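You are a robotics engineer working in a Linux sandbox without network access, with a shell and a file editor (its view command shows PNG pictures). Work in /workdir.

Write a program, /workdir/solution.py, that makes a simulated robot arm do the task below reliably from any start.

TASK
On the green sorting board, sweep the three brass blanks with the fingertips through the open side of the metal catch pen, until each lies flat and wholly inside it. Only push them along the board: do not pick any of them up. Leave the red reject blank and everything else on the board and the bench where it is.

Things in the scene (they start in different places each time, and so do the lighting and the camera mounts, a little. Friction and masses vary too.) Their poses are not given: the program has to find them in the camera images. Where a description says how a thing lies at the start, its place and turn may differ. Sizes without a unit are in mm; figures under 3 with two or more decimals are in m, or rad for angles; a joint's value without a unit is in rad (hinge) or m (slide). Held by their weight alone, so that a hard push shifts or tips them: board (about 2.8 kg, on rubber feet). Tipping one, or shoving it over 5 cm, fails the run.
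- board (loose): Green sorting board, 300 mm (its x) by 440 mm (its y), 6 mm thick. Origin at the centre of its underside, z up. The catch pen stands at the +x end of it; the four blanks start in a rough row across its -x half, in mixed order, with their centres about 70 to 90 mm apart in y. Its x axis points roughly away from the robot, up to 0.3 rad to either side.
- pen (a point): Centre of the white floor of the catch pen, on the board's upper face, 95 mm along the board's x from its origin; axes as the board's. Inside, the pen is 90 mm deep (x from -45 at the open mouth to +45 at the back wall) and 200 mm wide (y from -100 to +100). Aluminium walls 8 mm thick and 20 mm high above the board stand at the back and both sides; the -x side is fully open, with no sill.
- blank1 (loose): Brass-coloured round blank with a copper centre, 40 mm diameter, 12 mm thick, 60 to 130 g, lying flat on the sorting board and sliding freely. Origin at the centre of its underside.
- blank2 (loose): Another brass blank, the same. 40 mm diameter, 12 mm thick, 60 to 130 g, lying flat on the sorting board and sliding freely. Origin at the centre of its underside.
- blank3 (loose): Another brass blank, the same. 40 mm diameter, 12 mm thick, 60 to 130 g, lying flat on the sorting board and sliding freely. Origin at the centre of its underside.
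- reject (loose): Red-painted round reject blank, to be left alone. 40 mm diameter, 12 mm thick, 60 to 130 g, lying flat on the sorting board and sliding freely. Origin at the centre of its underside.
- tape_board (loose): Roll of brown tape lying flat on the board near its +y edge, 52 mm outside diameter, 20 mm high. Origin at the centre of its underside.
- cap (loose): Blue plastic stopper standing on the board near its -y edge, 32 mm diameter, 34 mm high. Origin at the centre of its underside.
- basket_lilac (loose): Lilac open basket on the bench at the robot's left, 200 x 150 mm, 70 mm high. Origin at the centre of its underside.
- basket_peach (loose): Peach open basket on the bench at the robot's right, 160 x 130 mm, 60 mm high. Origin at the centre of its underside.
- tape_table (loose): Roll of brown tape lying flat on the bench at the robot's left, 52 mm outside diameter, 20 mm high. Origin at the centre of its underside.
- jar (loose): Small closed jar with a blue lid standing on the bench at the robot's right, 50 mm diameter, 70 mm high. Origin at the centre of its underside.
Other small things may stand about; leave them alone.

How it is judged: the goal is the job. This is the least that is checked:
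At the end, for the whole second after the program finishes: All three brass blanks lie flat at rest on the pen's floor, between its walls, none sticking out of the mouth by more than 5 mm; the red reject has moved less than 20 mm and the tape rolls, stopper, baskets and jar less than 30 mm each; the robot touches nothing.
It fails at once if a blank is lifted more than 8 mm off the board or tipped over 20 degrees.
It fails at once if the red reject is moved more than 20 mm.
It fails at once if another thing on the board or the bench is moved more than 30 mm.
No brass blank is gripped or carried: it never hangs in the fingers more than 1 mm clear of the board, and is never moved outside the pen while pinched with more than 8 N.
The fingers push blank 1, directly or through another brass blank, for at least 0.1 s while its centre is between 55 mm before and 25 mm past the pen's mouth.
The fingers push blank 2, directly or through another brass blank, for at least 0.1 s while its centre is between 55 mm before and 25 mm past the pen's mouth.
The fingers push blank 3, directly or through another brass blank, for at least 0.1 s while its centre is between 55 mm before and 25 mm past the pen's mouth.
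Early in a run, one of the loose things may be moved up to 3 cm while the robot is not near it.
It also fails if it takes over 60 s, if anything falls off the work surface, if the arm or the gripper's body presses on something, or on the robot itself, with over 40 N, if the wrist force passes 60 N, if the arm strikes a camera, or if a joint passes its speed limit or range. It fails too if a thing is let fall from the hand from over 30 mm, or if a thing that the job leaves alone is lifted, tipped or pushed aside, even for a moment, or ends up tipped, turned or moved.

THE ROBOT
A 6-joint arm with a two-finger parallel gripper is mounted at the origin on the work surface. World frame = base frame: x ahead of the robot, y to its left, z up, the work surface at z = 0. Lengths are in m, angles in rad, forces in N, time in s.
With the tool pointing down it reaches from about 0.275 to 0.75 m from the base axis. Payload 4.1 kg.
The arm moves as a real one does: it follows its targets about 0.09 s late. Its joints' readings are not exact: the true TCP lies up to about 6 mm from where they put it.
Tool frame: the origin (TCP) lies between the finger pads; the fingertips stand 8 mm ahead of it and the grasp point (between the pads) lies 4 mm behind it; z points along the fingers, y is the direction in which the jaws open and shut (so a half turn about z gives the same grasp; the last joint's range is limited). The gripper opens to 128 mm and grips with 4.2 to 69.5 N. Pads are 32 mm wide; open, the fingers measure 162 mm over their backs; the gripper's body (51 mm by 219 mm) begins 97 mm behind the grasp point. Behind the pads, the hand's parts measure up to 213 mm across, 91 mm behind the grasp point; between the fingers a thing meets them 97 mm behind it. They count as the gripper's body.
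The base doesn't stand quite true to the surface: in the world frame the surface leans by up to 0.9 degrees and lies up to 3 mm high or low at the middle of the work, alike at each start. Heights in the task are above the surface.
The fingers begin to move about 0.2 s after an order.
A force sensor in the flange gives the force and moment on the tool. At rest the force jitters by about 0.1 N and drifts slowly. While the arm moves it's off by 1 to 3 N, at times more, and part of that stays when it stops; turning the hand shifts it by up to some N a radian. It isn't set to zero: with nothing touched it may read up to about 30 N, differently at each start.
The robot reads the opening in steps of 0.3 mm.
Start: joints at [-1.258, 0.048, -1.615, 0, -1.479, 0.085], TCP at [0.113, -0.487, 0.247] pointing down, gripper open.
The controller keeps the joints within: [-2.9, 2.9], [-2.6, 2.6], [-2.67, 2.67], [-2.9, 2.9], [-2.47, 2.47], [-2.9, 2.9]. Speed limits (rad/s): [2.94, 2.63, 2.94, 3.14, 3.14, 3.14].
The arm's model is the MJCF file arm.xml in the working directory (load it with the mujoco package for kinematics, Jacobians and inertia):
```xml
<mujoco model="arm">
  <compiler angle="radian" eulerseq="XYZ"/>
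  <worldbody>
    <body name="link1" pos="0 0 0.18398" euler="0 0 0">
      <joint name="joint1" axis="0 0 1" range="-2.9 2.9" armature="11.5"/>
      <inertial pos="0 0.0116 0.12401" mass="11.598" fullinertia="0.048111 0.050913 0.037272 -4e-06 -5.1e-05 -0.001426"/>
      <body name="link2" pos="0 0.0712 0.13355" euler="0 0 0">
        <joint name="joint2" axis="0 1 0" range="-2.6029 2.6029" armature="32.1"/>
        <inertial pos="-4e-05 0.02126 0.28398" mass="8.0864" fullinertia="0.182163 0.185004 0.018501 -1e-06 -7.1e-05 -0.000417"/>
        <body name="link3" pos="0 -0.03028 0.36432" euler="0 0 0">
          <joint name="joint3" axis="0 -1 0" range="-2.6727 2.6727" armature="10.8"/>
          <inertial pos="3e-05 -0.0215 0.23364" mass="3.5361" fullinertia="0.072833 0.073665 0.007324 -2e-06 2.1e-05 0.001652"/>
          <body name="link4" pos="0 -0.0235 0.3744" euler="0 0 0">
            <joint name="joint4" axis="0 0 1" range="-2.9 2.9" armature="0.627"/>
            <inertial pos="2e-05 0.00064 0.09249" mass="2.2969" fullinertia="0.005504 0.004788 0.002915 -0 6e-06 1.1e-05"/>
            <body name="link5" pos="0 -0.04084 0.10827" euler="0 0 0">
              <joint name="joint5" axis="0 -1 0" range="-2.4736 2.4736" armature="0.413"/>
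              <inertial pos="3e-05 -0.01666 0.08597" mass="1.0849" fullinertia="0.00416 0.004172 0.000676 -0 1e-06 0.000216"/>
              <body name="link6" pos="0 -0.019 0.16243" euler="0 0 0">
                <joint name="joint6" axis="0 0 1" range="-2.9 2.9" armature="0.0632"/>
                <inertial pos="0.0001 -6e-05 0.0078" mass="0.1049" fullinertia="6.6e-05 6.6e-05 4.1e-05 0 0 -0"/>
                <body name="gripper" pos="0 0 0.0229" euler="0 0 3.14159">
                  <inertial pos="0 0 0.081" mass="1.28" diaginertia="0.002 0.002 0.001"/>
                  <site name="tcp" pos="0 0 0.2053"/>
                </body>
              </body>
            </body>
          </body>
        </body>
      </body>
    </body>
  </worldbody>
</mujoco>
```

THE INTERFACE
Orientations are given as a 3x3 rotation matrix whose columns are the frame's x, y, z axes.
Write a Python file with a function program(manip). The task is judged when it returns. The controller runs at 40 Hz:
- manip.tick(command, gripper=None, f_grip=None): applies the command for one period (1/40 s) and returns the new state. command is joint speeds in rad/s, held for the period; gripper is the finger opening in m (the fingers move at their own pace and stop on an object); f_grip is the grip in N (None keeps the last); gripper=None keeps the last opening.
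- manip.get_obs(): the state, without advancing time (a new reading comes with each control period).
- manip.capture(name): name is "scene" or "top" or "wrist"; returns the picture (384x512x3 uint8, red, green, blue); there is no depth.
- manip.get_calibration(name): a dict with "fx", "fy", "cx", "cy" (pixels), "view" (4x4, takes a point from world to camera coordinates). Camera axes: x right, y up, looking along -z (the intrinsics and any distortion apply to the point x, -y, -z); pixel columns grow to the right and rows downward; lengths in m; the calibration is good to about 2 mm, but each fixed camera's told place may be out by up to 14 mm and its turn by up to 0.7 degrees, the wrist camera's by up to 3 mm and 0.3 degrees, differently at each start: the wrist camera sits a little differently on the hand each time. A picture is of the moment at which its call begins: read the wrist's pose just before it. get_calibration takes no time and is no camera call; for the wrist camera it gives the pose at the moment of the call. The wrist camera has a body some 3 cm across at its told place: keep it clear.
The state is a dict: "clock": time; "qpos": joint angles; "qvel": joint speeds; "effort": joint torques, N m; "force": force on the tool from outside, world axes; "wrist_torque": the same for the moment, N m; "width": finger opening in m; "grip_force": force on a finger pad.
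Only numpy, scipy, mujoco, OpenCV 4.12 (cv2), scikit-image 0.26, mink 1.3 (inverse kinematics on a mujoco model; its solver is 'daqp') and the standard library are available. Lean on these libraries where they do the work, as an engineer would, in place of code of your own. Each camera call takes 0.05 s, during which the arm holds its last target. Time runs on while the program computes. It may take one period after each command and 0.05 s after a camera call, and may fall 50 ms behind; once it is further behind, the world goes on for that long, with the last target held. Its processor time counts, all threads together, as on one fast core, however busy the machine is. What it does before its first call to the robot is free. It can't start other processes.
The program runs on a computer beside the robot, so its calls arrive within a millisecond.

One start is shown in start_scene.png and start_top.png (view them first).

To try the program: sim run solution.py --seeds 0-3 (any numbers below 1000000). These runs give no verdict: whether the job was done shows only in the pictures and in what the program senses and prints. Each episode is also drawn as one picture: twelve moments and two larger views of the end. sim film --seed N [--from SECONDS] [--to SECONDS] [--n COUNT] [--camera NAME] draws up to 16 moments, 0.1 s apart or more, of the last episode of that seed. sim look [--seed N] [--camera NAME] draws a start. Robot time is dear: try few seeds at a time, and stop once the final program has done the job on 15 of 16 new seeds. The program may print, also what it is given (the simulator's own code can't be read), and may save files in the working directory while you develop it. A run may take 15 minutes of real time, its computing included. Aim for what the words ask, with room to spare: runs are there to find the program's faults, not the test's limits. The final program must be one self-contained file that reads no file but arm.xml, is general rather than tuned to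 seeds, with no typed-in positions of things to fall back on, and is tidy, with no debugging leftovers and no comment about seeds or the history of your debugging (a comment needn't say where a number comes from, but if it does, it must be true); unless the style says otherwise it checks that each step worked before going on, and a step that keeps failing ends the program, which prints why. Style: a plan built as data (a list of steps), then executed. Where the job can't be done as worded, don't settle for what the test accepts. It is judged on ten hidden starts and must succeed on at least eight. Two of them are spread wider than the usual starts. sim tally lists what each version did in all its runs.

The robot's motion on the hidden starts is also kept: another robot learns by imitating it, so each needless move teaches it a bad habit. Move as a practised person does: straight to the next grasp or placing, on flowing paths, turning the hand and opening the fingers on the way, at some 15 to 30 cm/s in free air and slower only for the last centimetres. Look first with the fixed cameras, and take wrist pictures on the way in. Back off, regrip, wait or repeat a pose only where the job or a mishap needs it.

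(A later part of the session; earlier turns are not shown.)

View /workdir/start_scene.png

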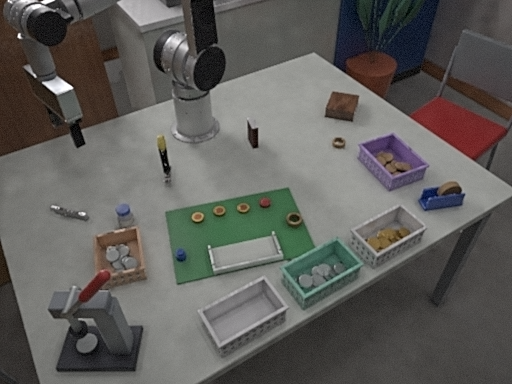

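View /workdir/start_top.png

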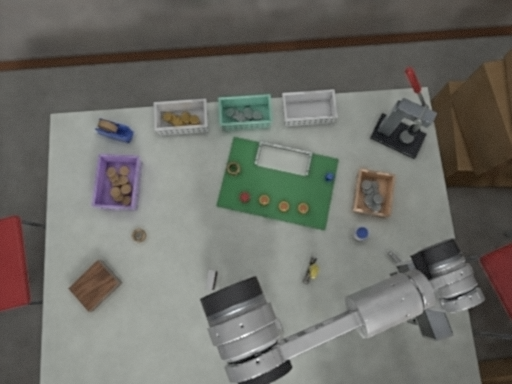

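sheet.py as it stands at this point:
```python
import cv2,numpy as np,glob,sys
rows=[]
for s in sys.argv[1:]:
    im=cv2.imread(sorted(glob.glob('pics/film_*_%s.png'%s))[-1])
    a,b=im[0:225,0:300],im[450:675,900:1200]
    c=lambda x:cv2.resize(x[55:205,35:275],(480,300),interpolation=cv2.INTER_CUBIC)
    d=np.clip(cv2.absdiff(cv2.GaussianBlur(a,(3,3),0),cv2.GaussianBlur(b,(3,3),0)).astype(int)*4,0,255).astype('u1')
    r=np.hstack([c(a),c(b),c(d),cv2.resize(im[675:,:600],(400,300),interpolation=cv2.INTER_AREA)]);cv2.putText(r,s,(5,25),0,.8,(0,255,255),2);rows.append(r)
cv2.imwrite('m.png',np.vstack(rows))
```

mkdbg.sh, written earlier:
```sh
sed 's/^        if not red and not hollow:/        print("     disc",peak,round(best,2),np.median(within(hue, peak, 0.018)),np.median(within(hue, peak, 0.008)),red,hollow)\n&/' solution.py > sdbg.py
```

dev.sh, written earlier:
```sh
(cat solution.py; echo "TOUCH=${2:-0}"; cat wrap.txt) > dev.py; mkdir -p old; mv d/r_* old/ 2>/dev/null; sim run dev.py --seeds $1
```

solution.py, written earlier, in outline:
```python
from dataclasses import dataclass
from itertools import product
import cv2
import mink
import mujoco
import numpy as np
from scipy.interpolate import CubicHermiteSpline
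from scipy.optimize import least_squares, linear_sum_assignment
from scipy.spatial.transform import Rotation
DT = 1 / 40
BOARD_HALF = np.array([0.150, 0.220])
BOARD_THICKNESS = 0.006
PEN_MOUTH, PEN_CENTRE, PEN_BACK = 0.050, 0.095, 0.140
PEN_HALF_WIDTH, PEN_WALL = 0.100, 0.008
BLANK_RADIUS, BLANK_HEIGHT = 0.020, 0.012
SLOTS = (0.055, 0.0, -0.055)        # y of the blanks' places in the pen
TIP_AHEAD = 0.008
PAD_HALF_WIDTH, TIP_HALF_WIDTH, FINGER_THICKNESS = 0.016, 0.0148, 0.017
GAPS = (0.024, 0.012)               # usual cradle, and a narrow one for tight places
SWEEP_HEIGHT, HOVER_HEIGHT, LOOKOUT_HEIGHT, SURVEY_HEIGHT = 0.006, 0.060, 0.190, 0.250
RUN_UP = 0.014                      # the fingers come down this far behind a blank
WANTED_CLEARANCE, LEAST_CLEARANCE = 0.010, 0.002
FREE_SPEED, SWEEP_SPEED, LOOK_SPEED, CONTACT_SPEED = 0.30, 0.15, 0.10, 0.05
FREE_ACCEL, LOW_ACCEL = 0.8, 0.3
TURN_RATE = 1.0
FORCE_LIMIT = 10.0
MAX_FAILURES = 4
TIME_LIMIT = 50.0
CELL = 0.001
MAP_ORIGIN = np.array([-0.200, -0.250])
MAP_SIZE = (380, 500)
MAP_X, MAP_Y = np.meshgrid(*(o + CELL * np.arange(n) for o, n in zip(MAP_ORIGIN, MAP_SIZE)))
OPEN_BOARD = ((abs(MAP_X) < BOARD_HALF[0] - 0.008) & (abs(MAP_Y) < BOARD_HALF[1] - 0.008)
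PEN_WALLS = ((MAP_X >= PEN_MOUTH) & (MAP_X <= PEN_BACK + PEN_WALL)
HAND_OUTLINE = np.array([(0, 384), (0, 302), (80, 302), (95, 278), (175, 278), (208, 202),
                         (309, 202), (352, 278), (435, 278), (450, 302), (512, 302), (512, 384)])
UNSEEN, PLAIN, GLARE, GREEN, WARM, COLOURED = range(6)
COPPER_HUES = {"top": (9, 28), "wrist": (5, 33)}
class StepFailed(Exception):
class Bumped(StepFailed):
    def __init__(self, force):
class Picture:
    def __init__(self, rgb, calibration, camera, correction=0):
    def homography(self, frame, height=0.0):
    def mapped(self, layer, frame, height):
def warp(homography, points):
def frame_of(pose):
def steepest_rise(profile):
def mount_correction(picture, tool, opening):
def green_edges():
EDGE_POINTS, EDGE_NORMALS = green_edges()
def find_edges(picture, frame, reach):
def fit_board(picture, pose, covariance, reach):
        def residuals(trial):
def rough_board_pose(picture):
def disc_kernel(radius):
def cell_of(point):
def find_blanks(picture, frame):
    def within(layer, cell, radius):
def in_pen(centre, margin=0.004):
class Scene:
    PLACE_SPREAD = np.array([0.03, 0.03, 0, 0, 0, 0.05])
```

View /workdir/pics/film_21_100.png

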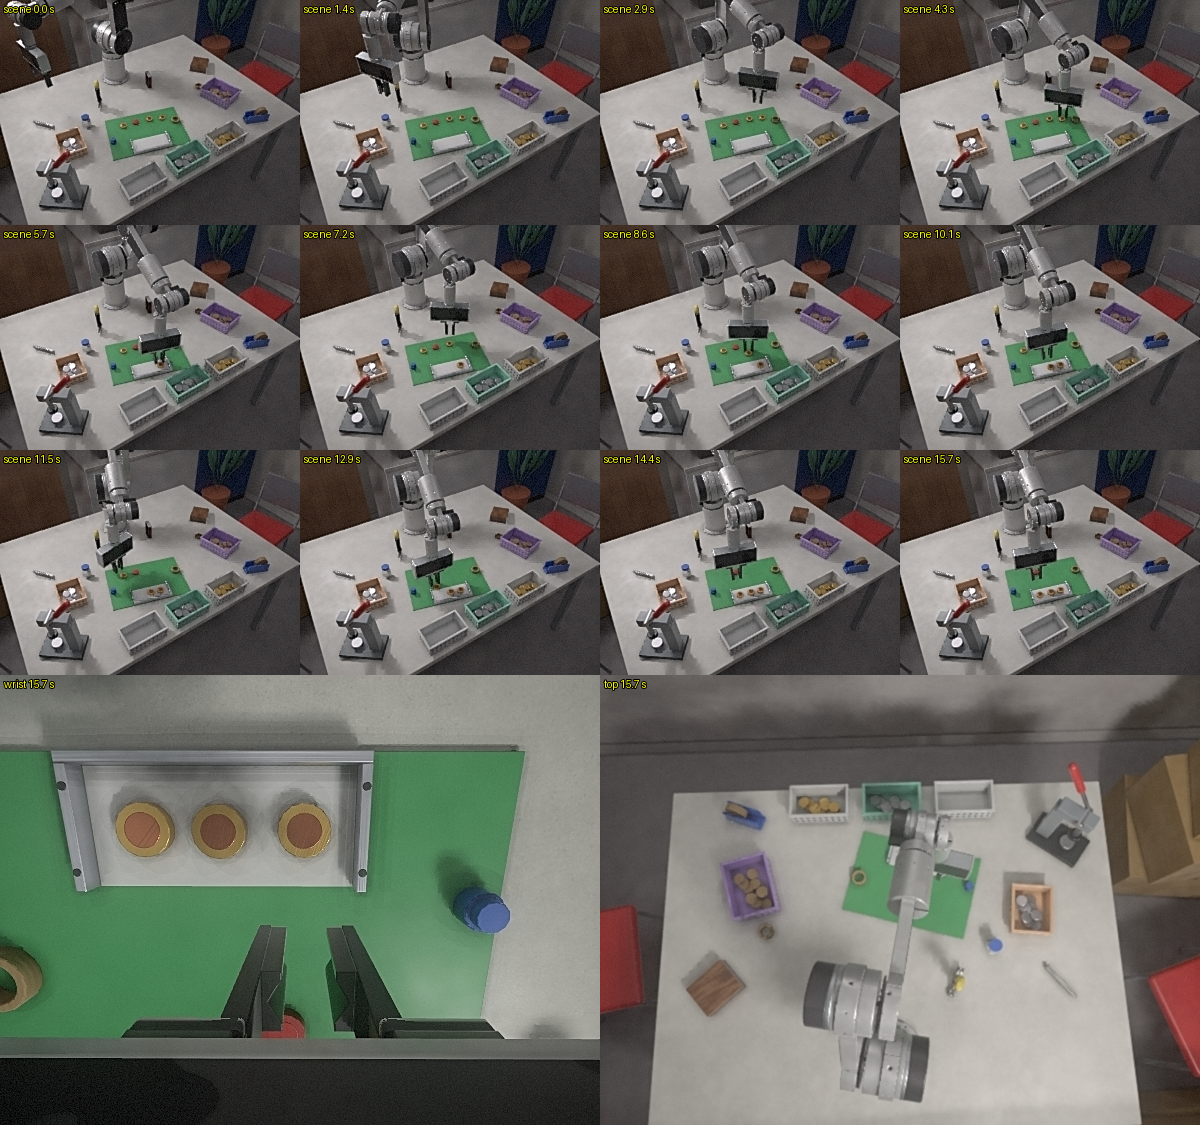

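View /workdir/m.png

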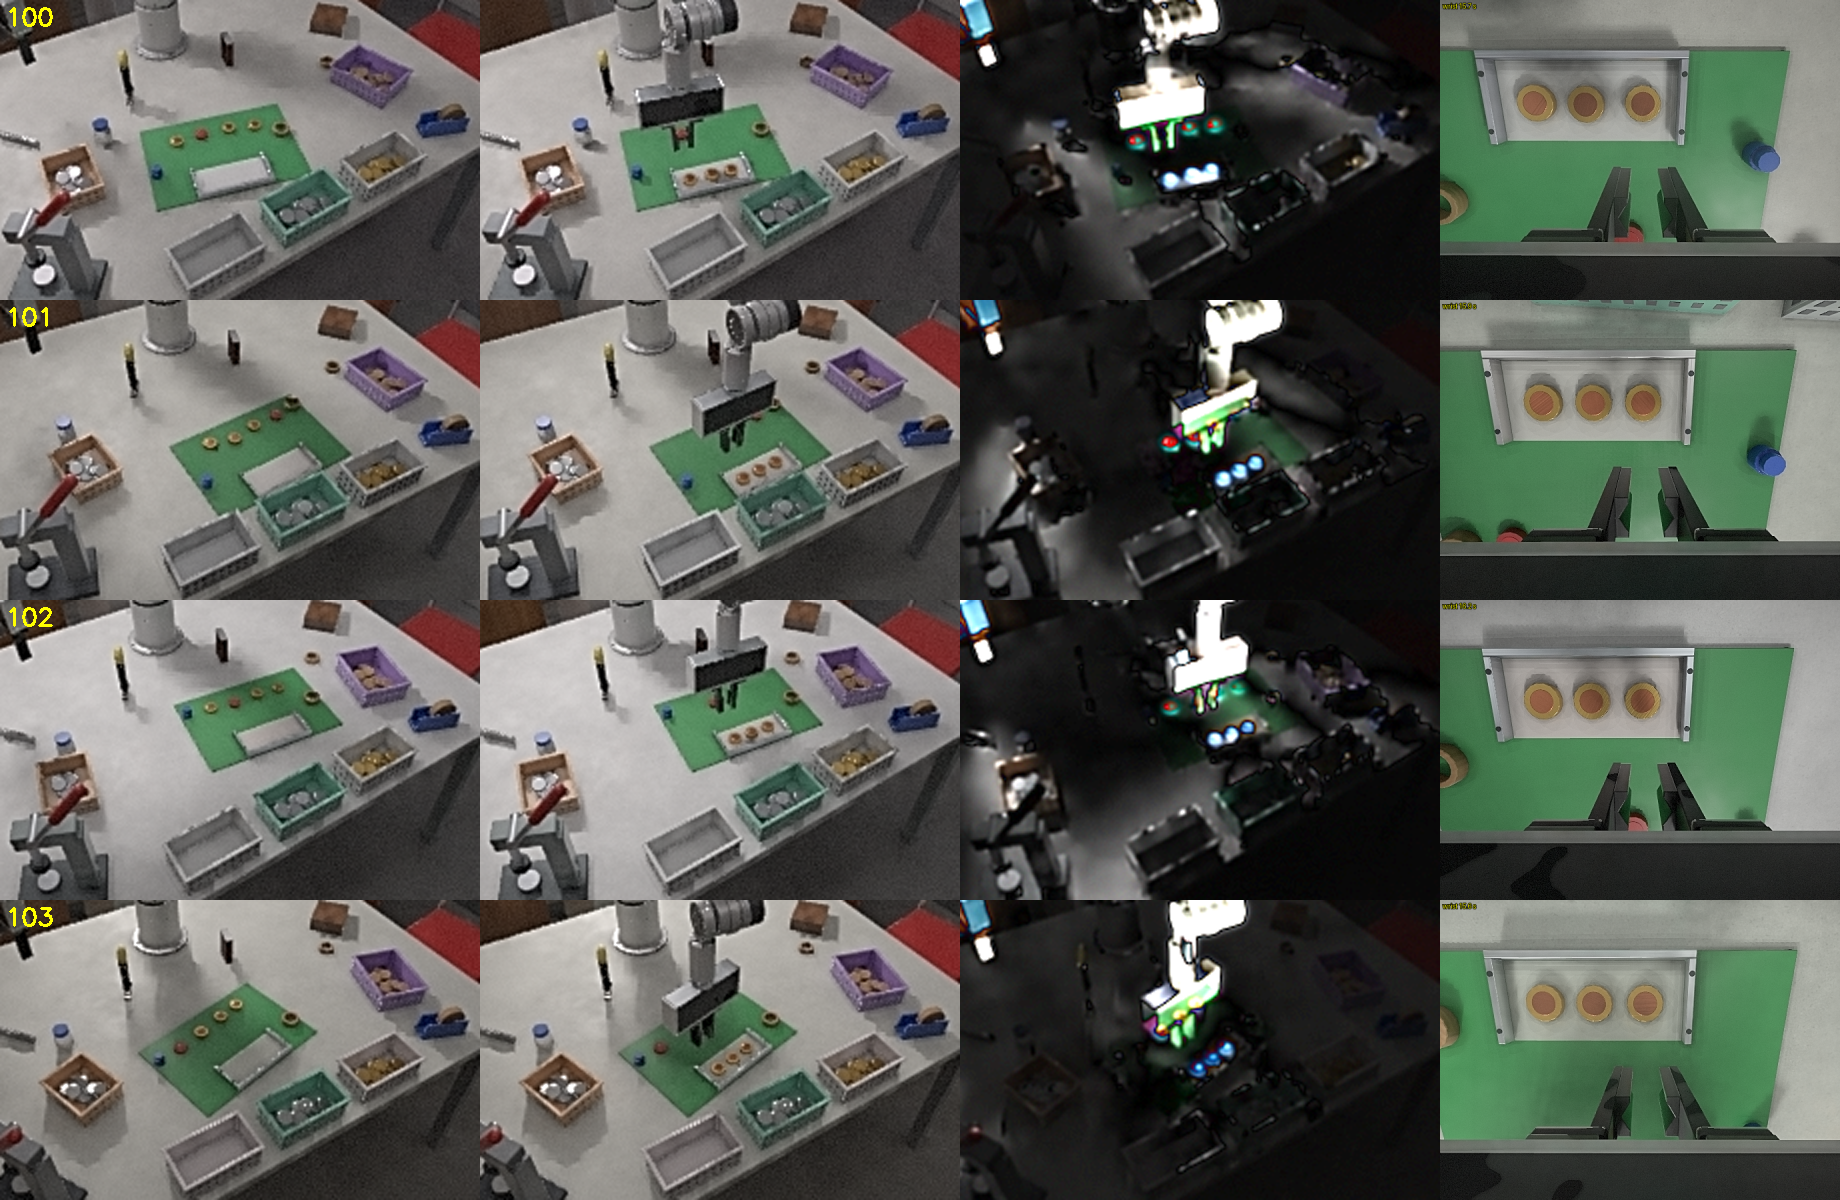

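```bash
cd /workdir; sim look --seed 101 --camera top; cat > off6.py <<'E'
import solution as S, pickle, glob, numpy as np, cv2,os
pal=np.uint8([[0,0,0],[128,128,128],[255,255,255],[0,160,0],[0,180,255],[255,0,255]]);o=[]
D=[pickle.load(open(f,'rb'))['top'] for f in sorted(glob.glob('d/s*'))]
D[0]=(np.ascontiguousarray(cv2.imread(max(glob.glob('pics/look*'),key=os.path.getmtime))[...,::-1]),D[0][1])
for im,c in D:
    p=S.Picture(im,c,'top');o.append(cv2.resize(np.vstack([im[80:240,160:340,::-1],pal[p.classes][80:240,160:340]]),None,fx=2,fy=2,interpolation=0))
    h=p.hue[90:128,215:285];print(np.percentile(h[(h>60)&(p.classes[90:128,215:285]>=3)],[5,25,50]),np.percentile(p.hue[150:250][p.classes[150:250]==3],[5,50,95,99]))
cv2.imwrite('m2.png',np.vstack([np.hstack(o[:4]),np.hstack(o[4:])]))
E
python off6.py
```

View /workdir/m2.png

```text
picture: /workdir/pics/look_9.png
[77. 78. 78.] [56. 64. 65. 68.]
[77. 78. 78.] [57. 65. 66. 68.]
[78. 78. 79.] [59. 65. 66. 68.]
[74. 77. 78.] [58. 64. 65. 67.]
[77. 77. 78.] [58. 65. 65. 67.]
[78. 79. 79.] [60. 66. 67. 69.]
[78. 79. 79.] [58. 66. 67. 69.]
[77. 78. 78.] [58. 64. 65. 66.]
```

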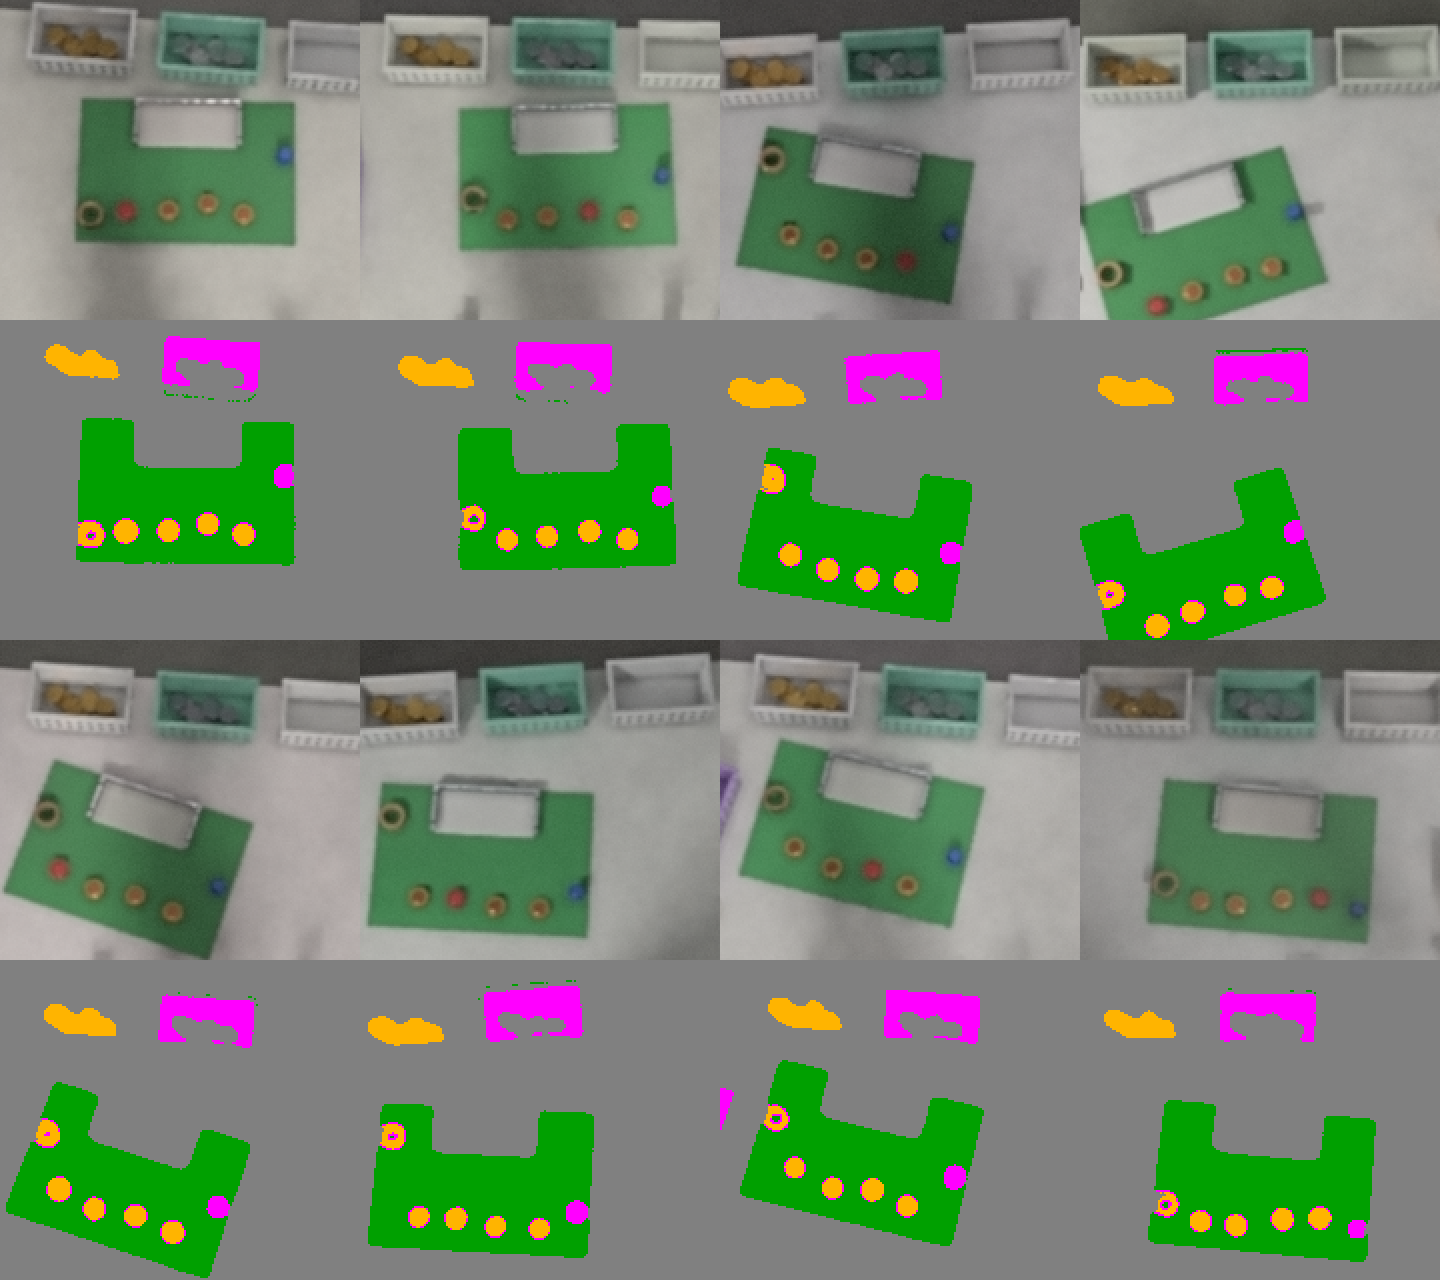

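```bash
cd /workdir; sim run solution.py --seeds 104-109 | grep -v drawn; python sheet.py 104 105 106 107 108 109
```

View /workdir/m.png

```text
seed 104: ran (16.12 s)
  peaks (forces smoothed over 0.04 s; joint_speed as a share of its limit): {'wrist_N': 2.5, 'joint_speed': 0.33}
  printed:
    All three blanks are in the pen.
seed 105: ran (16.77 s)
  peaks (forces smoothed over 0.04 s; joint_speed as a share of its limit): {'wrist_N': 2.53, 'joint_speed': 0.32}
  printed:
    All three blanks are in the pen.
seed 106: ran (16.05 s)
  peaks (forces smoothed over 0.04 s; joint_speed as a share of its limit): {'wrist_N': 2.54, 'joint_speed': 0.38}
  printed:
    All three blanks are in the pen.
seed 107: ran (16.22 s)
  peaks (forces smoothed over 0.04 s; joint_speed as a share of its limit): {'wrist_N': 2.61, 'joint_speed': 0.38}
  printed:
    All three blanks are in the pen.
seed 108: ran (15.67 s)
  peaks (forces smoothed over 0.04 s; joint_speed as a share of its limit): {'wrist_N': 2.54, 'joint_speed': 0.33}
  printed:
    All three blanks are in the pen.
seed 109: ran (16.02 s)
  peaks (forces smoothed over 0.04 s; joint_speed as a share of its limit): {'wrist_N': 2.53, 'joint_speed': 0.33}
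  printed:
    All three blanks are in the pen.
6 run
```

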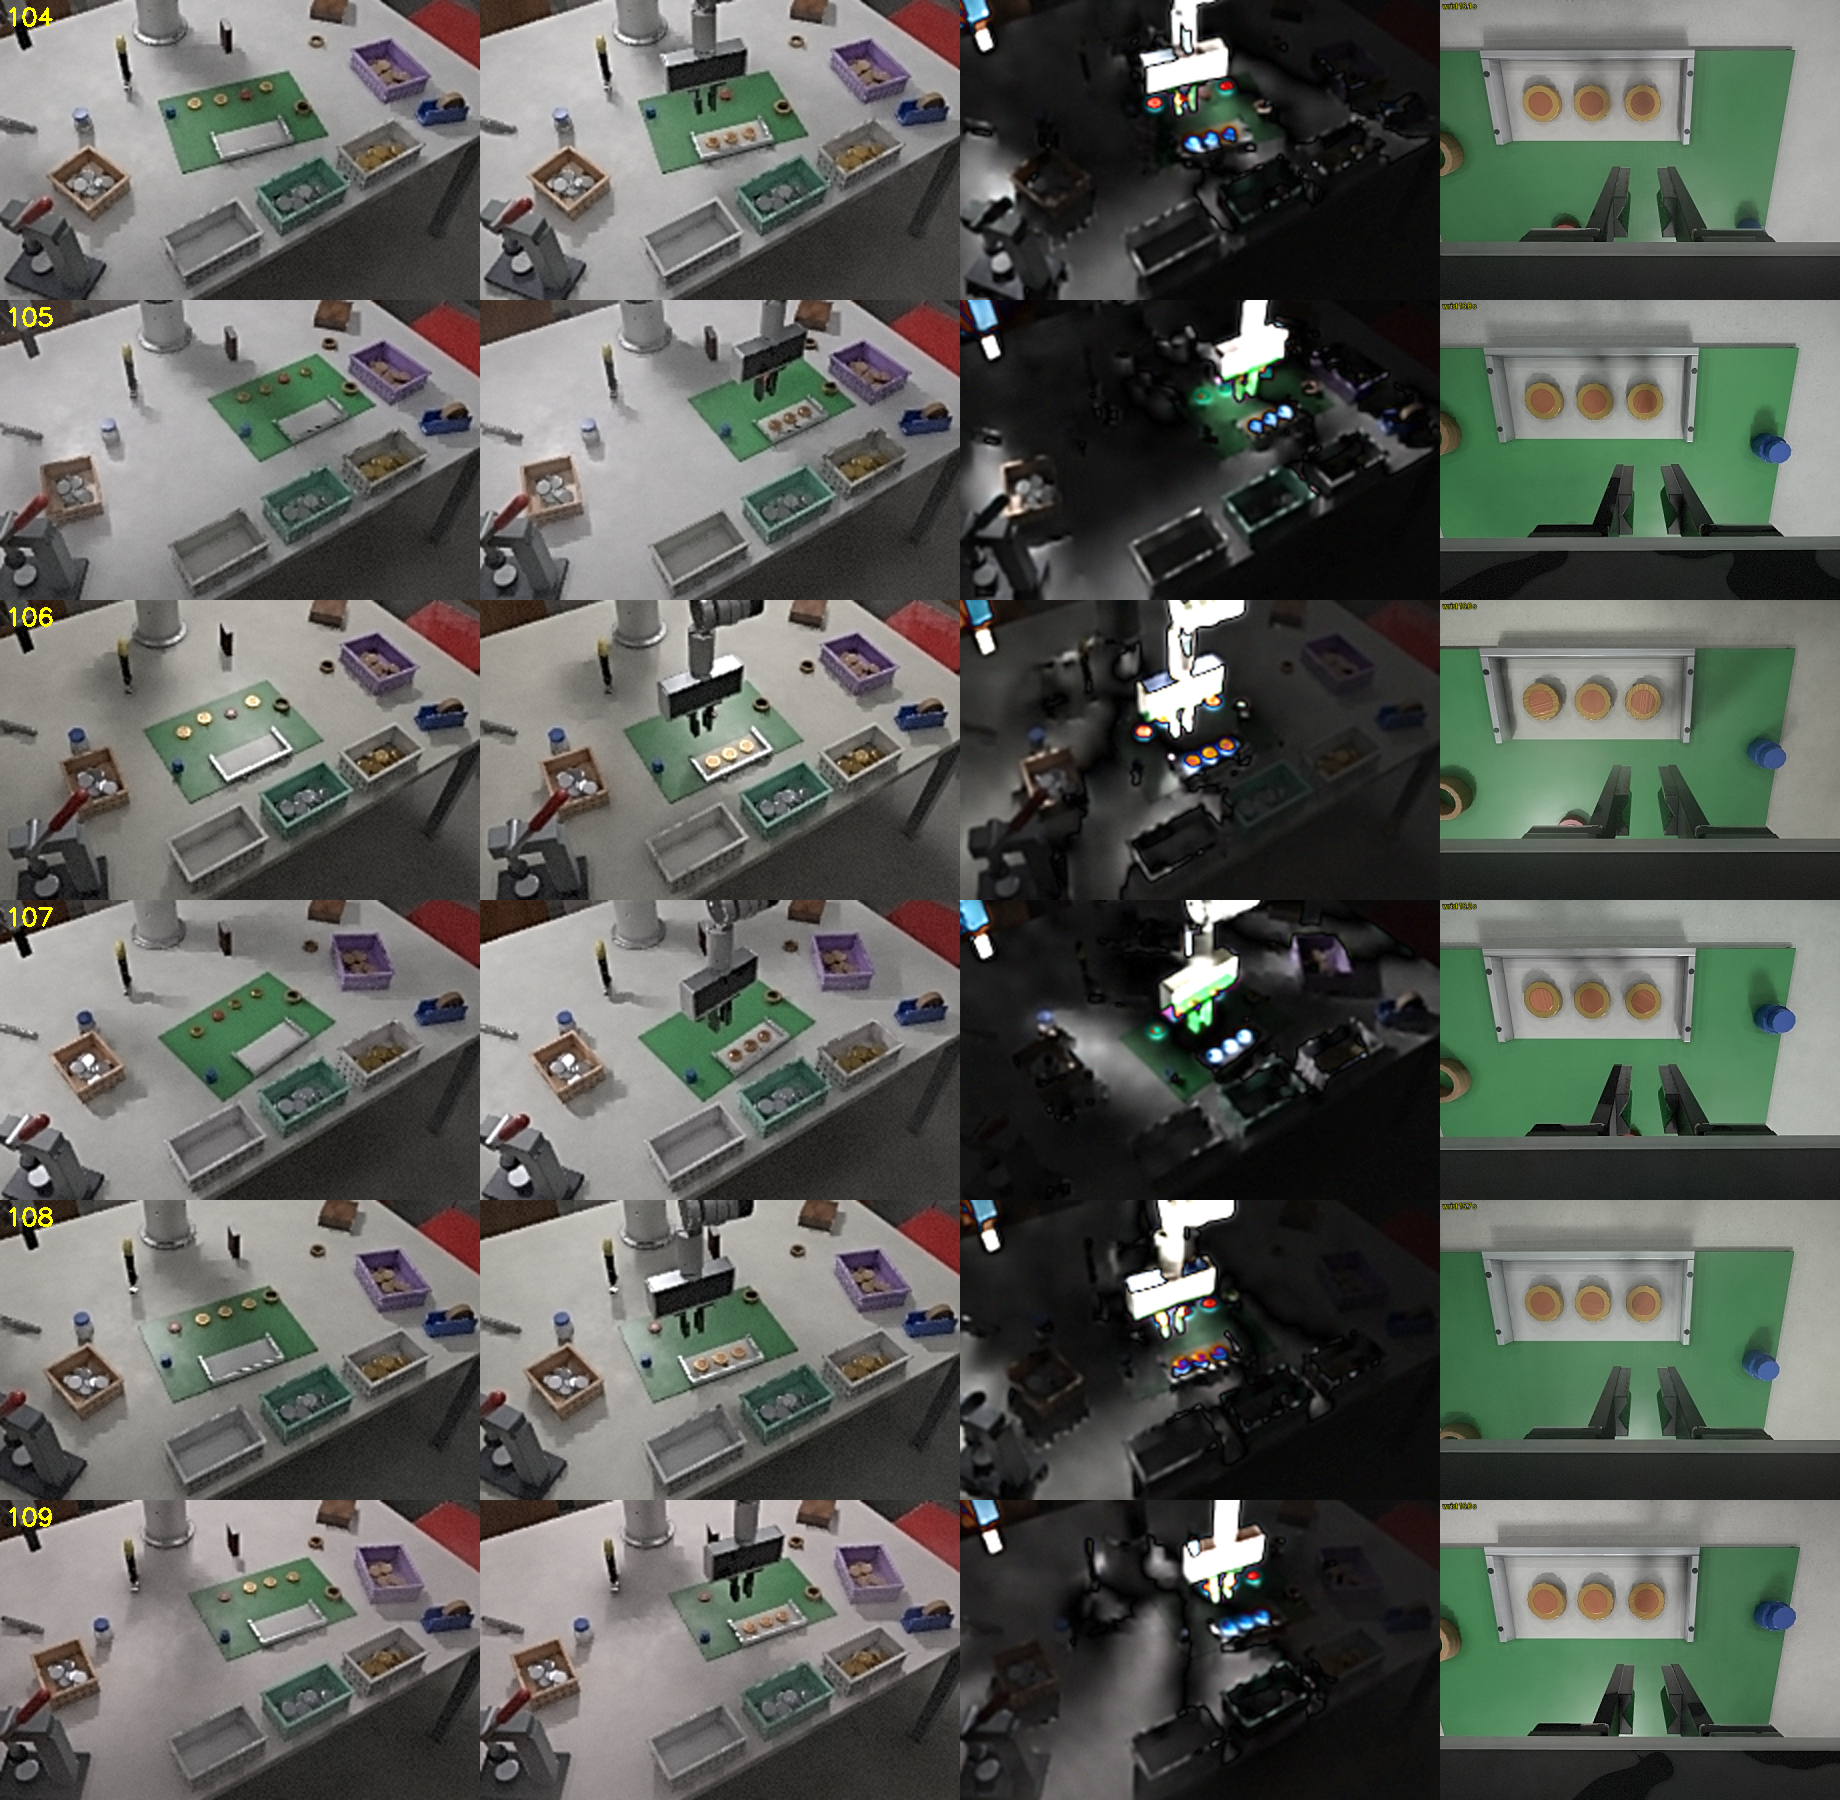

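```bash
cd /workdir; sim run solution.py --seeds 110-115 | grep -v drawn; python sheet.py 110 111 112 113 114 115; sim tally | tail -20
```

View /workdir/m.png

```text
seed 110: ran (16.35 s)
  peaks (forces smoothed over 0.04 s; joint_speed as a share of its limit): {'wrist_N': 2.53, 'joint_speed': 0.32}
  printed:
    All three blanks are in the pen.
seed 111: ran (16.37 s)
  peaks (forces smoothed over 0.04 s; joint_speed as a share of its limit): {'wrist_N': 2.61, 'joint_speed': 0.37}
  printed:
    All three blanks are in the pen.
seed 112: ran (15.9 s)
  peaks (forces smoothed over 0.04 s; joint_speed as a share of its limit): {'wrist_N': 2.52, 'joint_speed': 0.33}
  printed:
    All three blanks are in the pen.
seed 113: ran (16.15 s)
  peaks (forces smoothed over 0.04 s; joint_speed as a share of its limit): {'wrist_N': 2.59, 'joint_speed': 0.33}
  printed:
    All three blanks are in the pen.
seed 114: ran (15.62 s)
  peaks (forces smoothed over 0.04 s; joint_speed as a share of its limit): {'wrist_N': 2.72, 'joint_speed': 0.38}
  printed:
    All three blanks are in the pen.
seed 115: ran (16.25 s)
  peaks (forces smoothed over 0.04 s; joint_speed as a share of its limit): {'wrist_N': 2.6, 'joint_speed': 0.37}
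  printed:
    All three blanks are in the pen.
6 run
version 1, cap.py: 1 runs, on seeds 0; peak wrist force 0 N, highest fall 0 mm, largest shift of a thing to be left alone 0 mm
version 2, ex.py: 1 runs, on seeds 6; peak wrist force 34 N, highest fall 0 mm, largest shift of a thing to be left alone 0 mm
version 3, cap.py: 7 runs, on seeds 1-7; peak wrist force 0 N, highest fall 0 mm, largest shift of a thing to be left alone 0 mm
version 4, dev.py: 2 runs, on seeds 0-1; peak wrist force 10 N, highest fall 0 mm, largest shift of a thing to be left alone 0 mm
version 5, dev.py: 4 runs, on seeds 2-5; peak wrist force 10 N, highest fall 0 mm, largest shift of a thing to be left alone 0 mm
version 6, devn.py: 1 runs, on seeds 0; peak wrist force 2 N, highest fall 0 mm, largest shift of a thing to be left alone 0 mm
version 7, devr.py: 1 runs, on seeds 7; peak wrist force 2 N, highest fall 0 mm, largest shift of a thing to be left alone 0 mm
version 8, solution.py as it stands: 16 runs, on seeds 100-115; peak wrist force 3 N, highest fall 0 mm, largest shift of a thing to be left alone 0 mm
```

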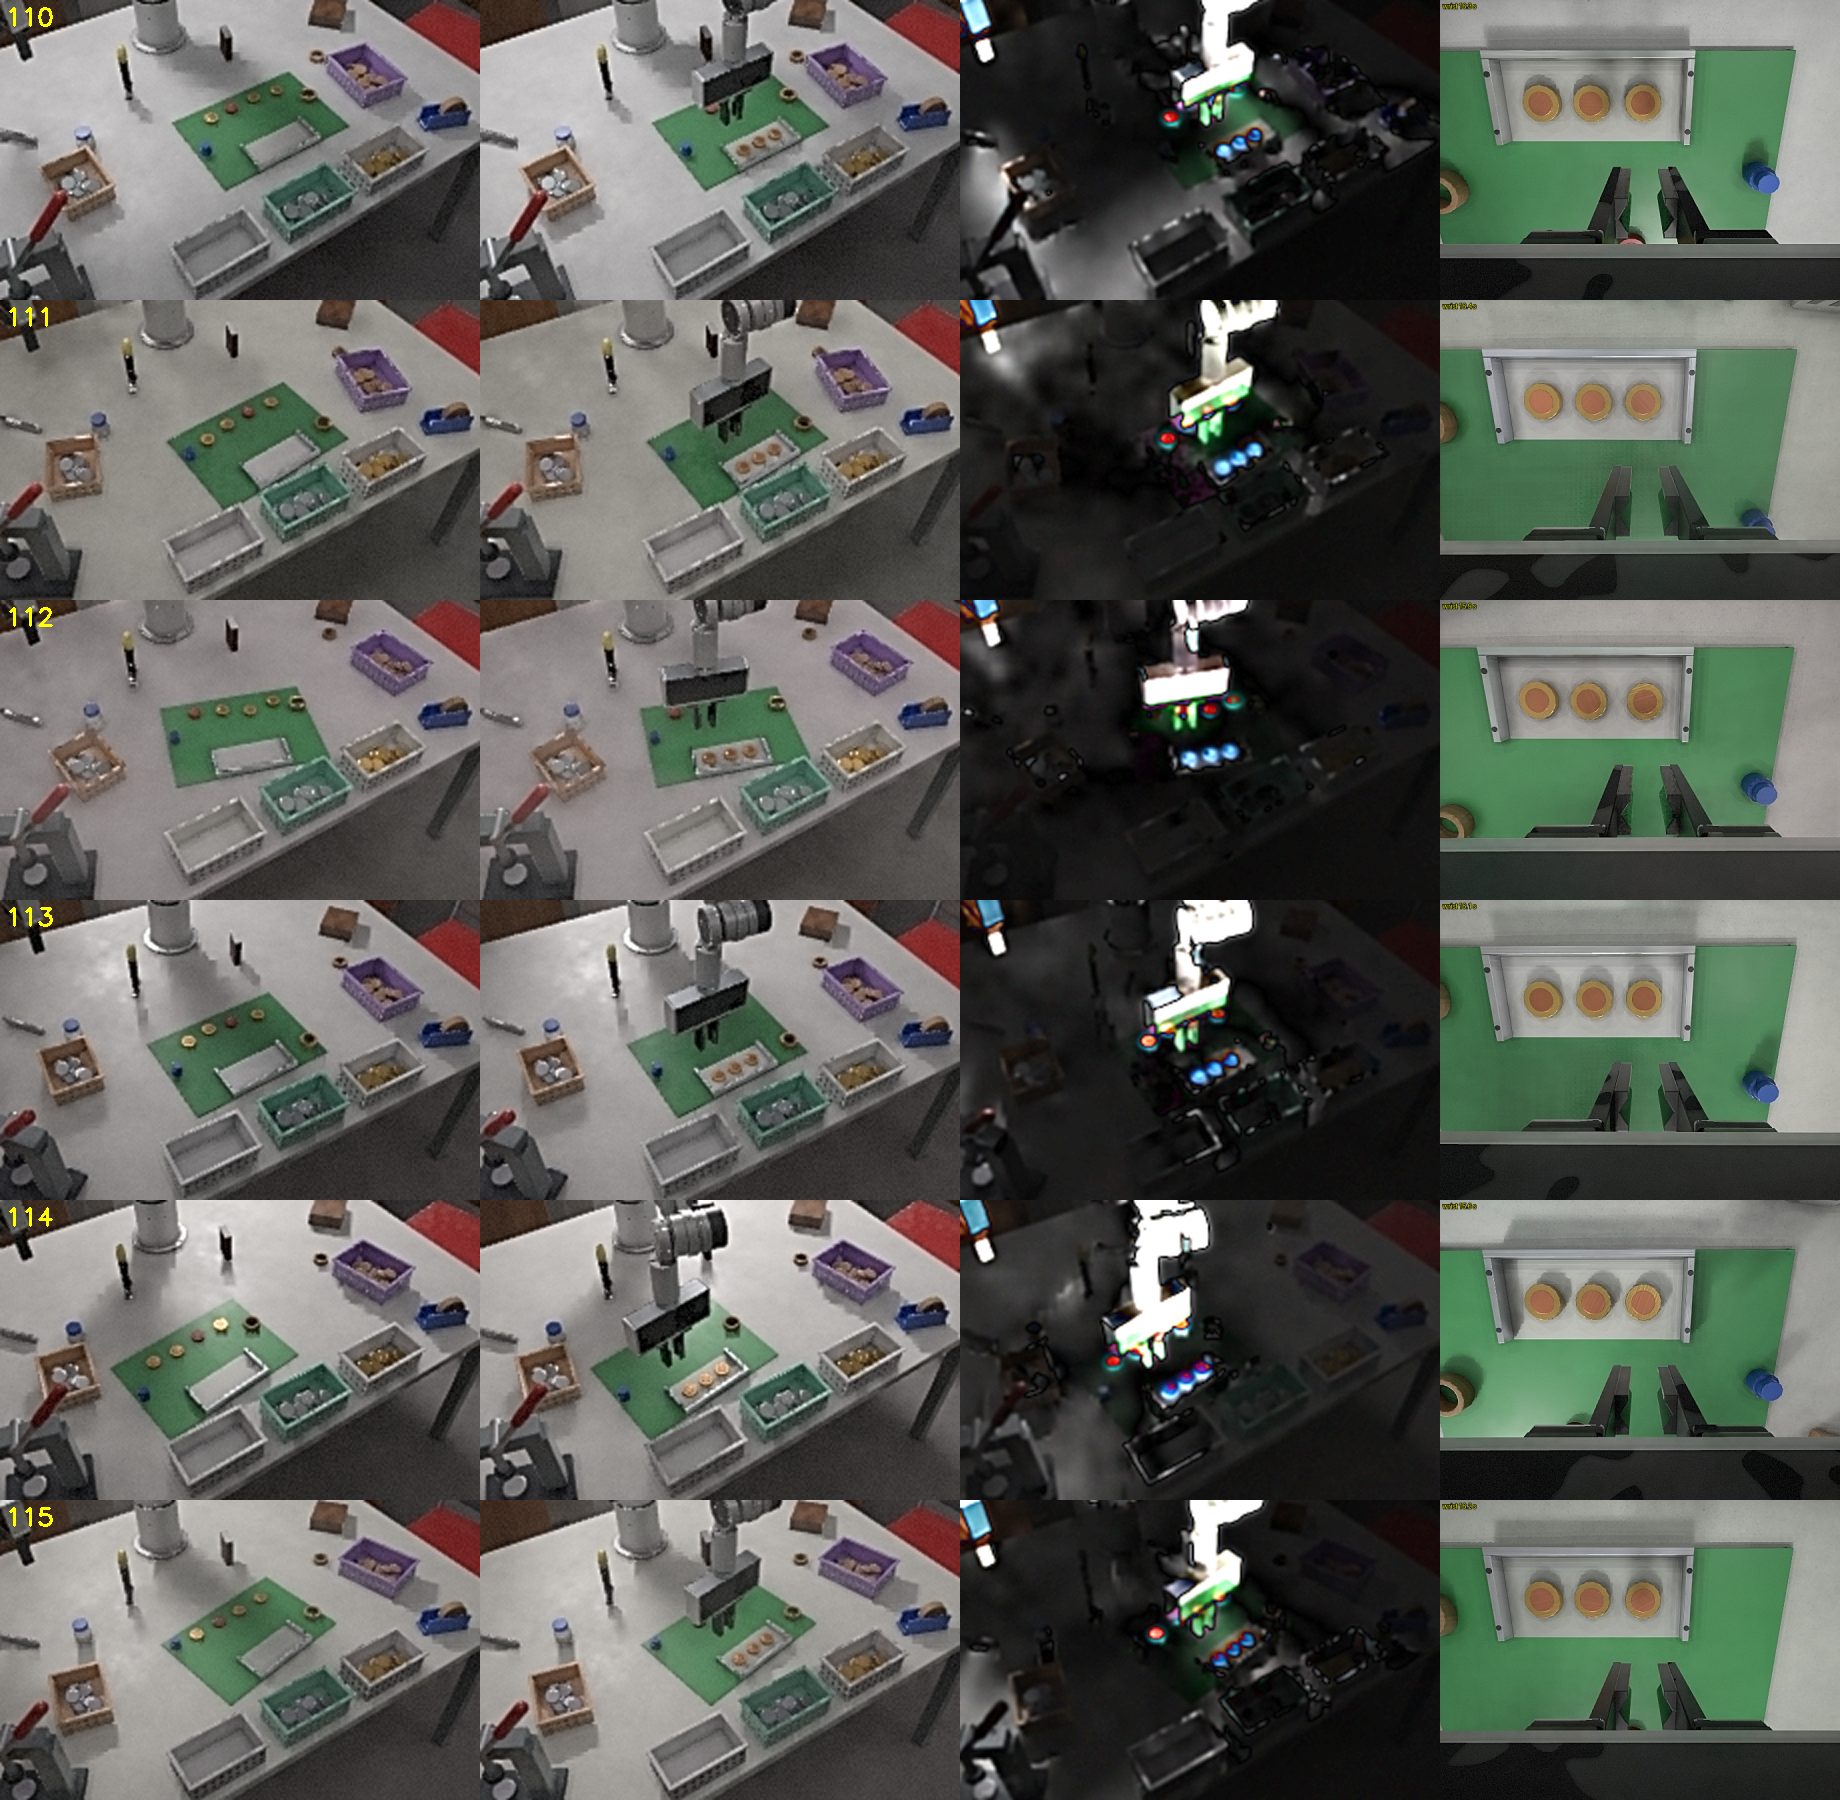

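```bash
cd /workdir; rm -rf d old __pycache__ off*.py ana.py mc.py sheet.py cap.py ex.py dev*.py dev.sh sdbg.py mkdbg.sh wrap.txt m.png m2.png p.png; ls
```

```text
arm.xml
pics
solution.py
start_scene.png
start_top.png
```

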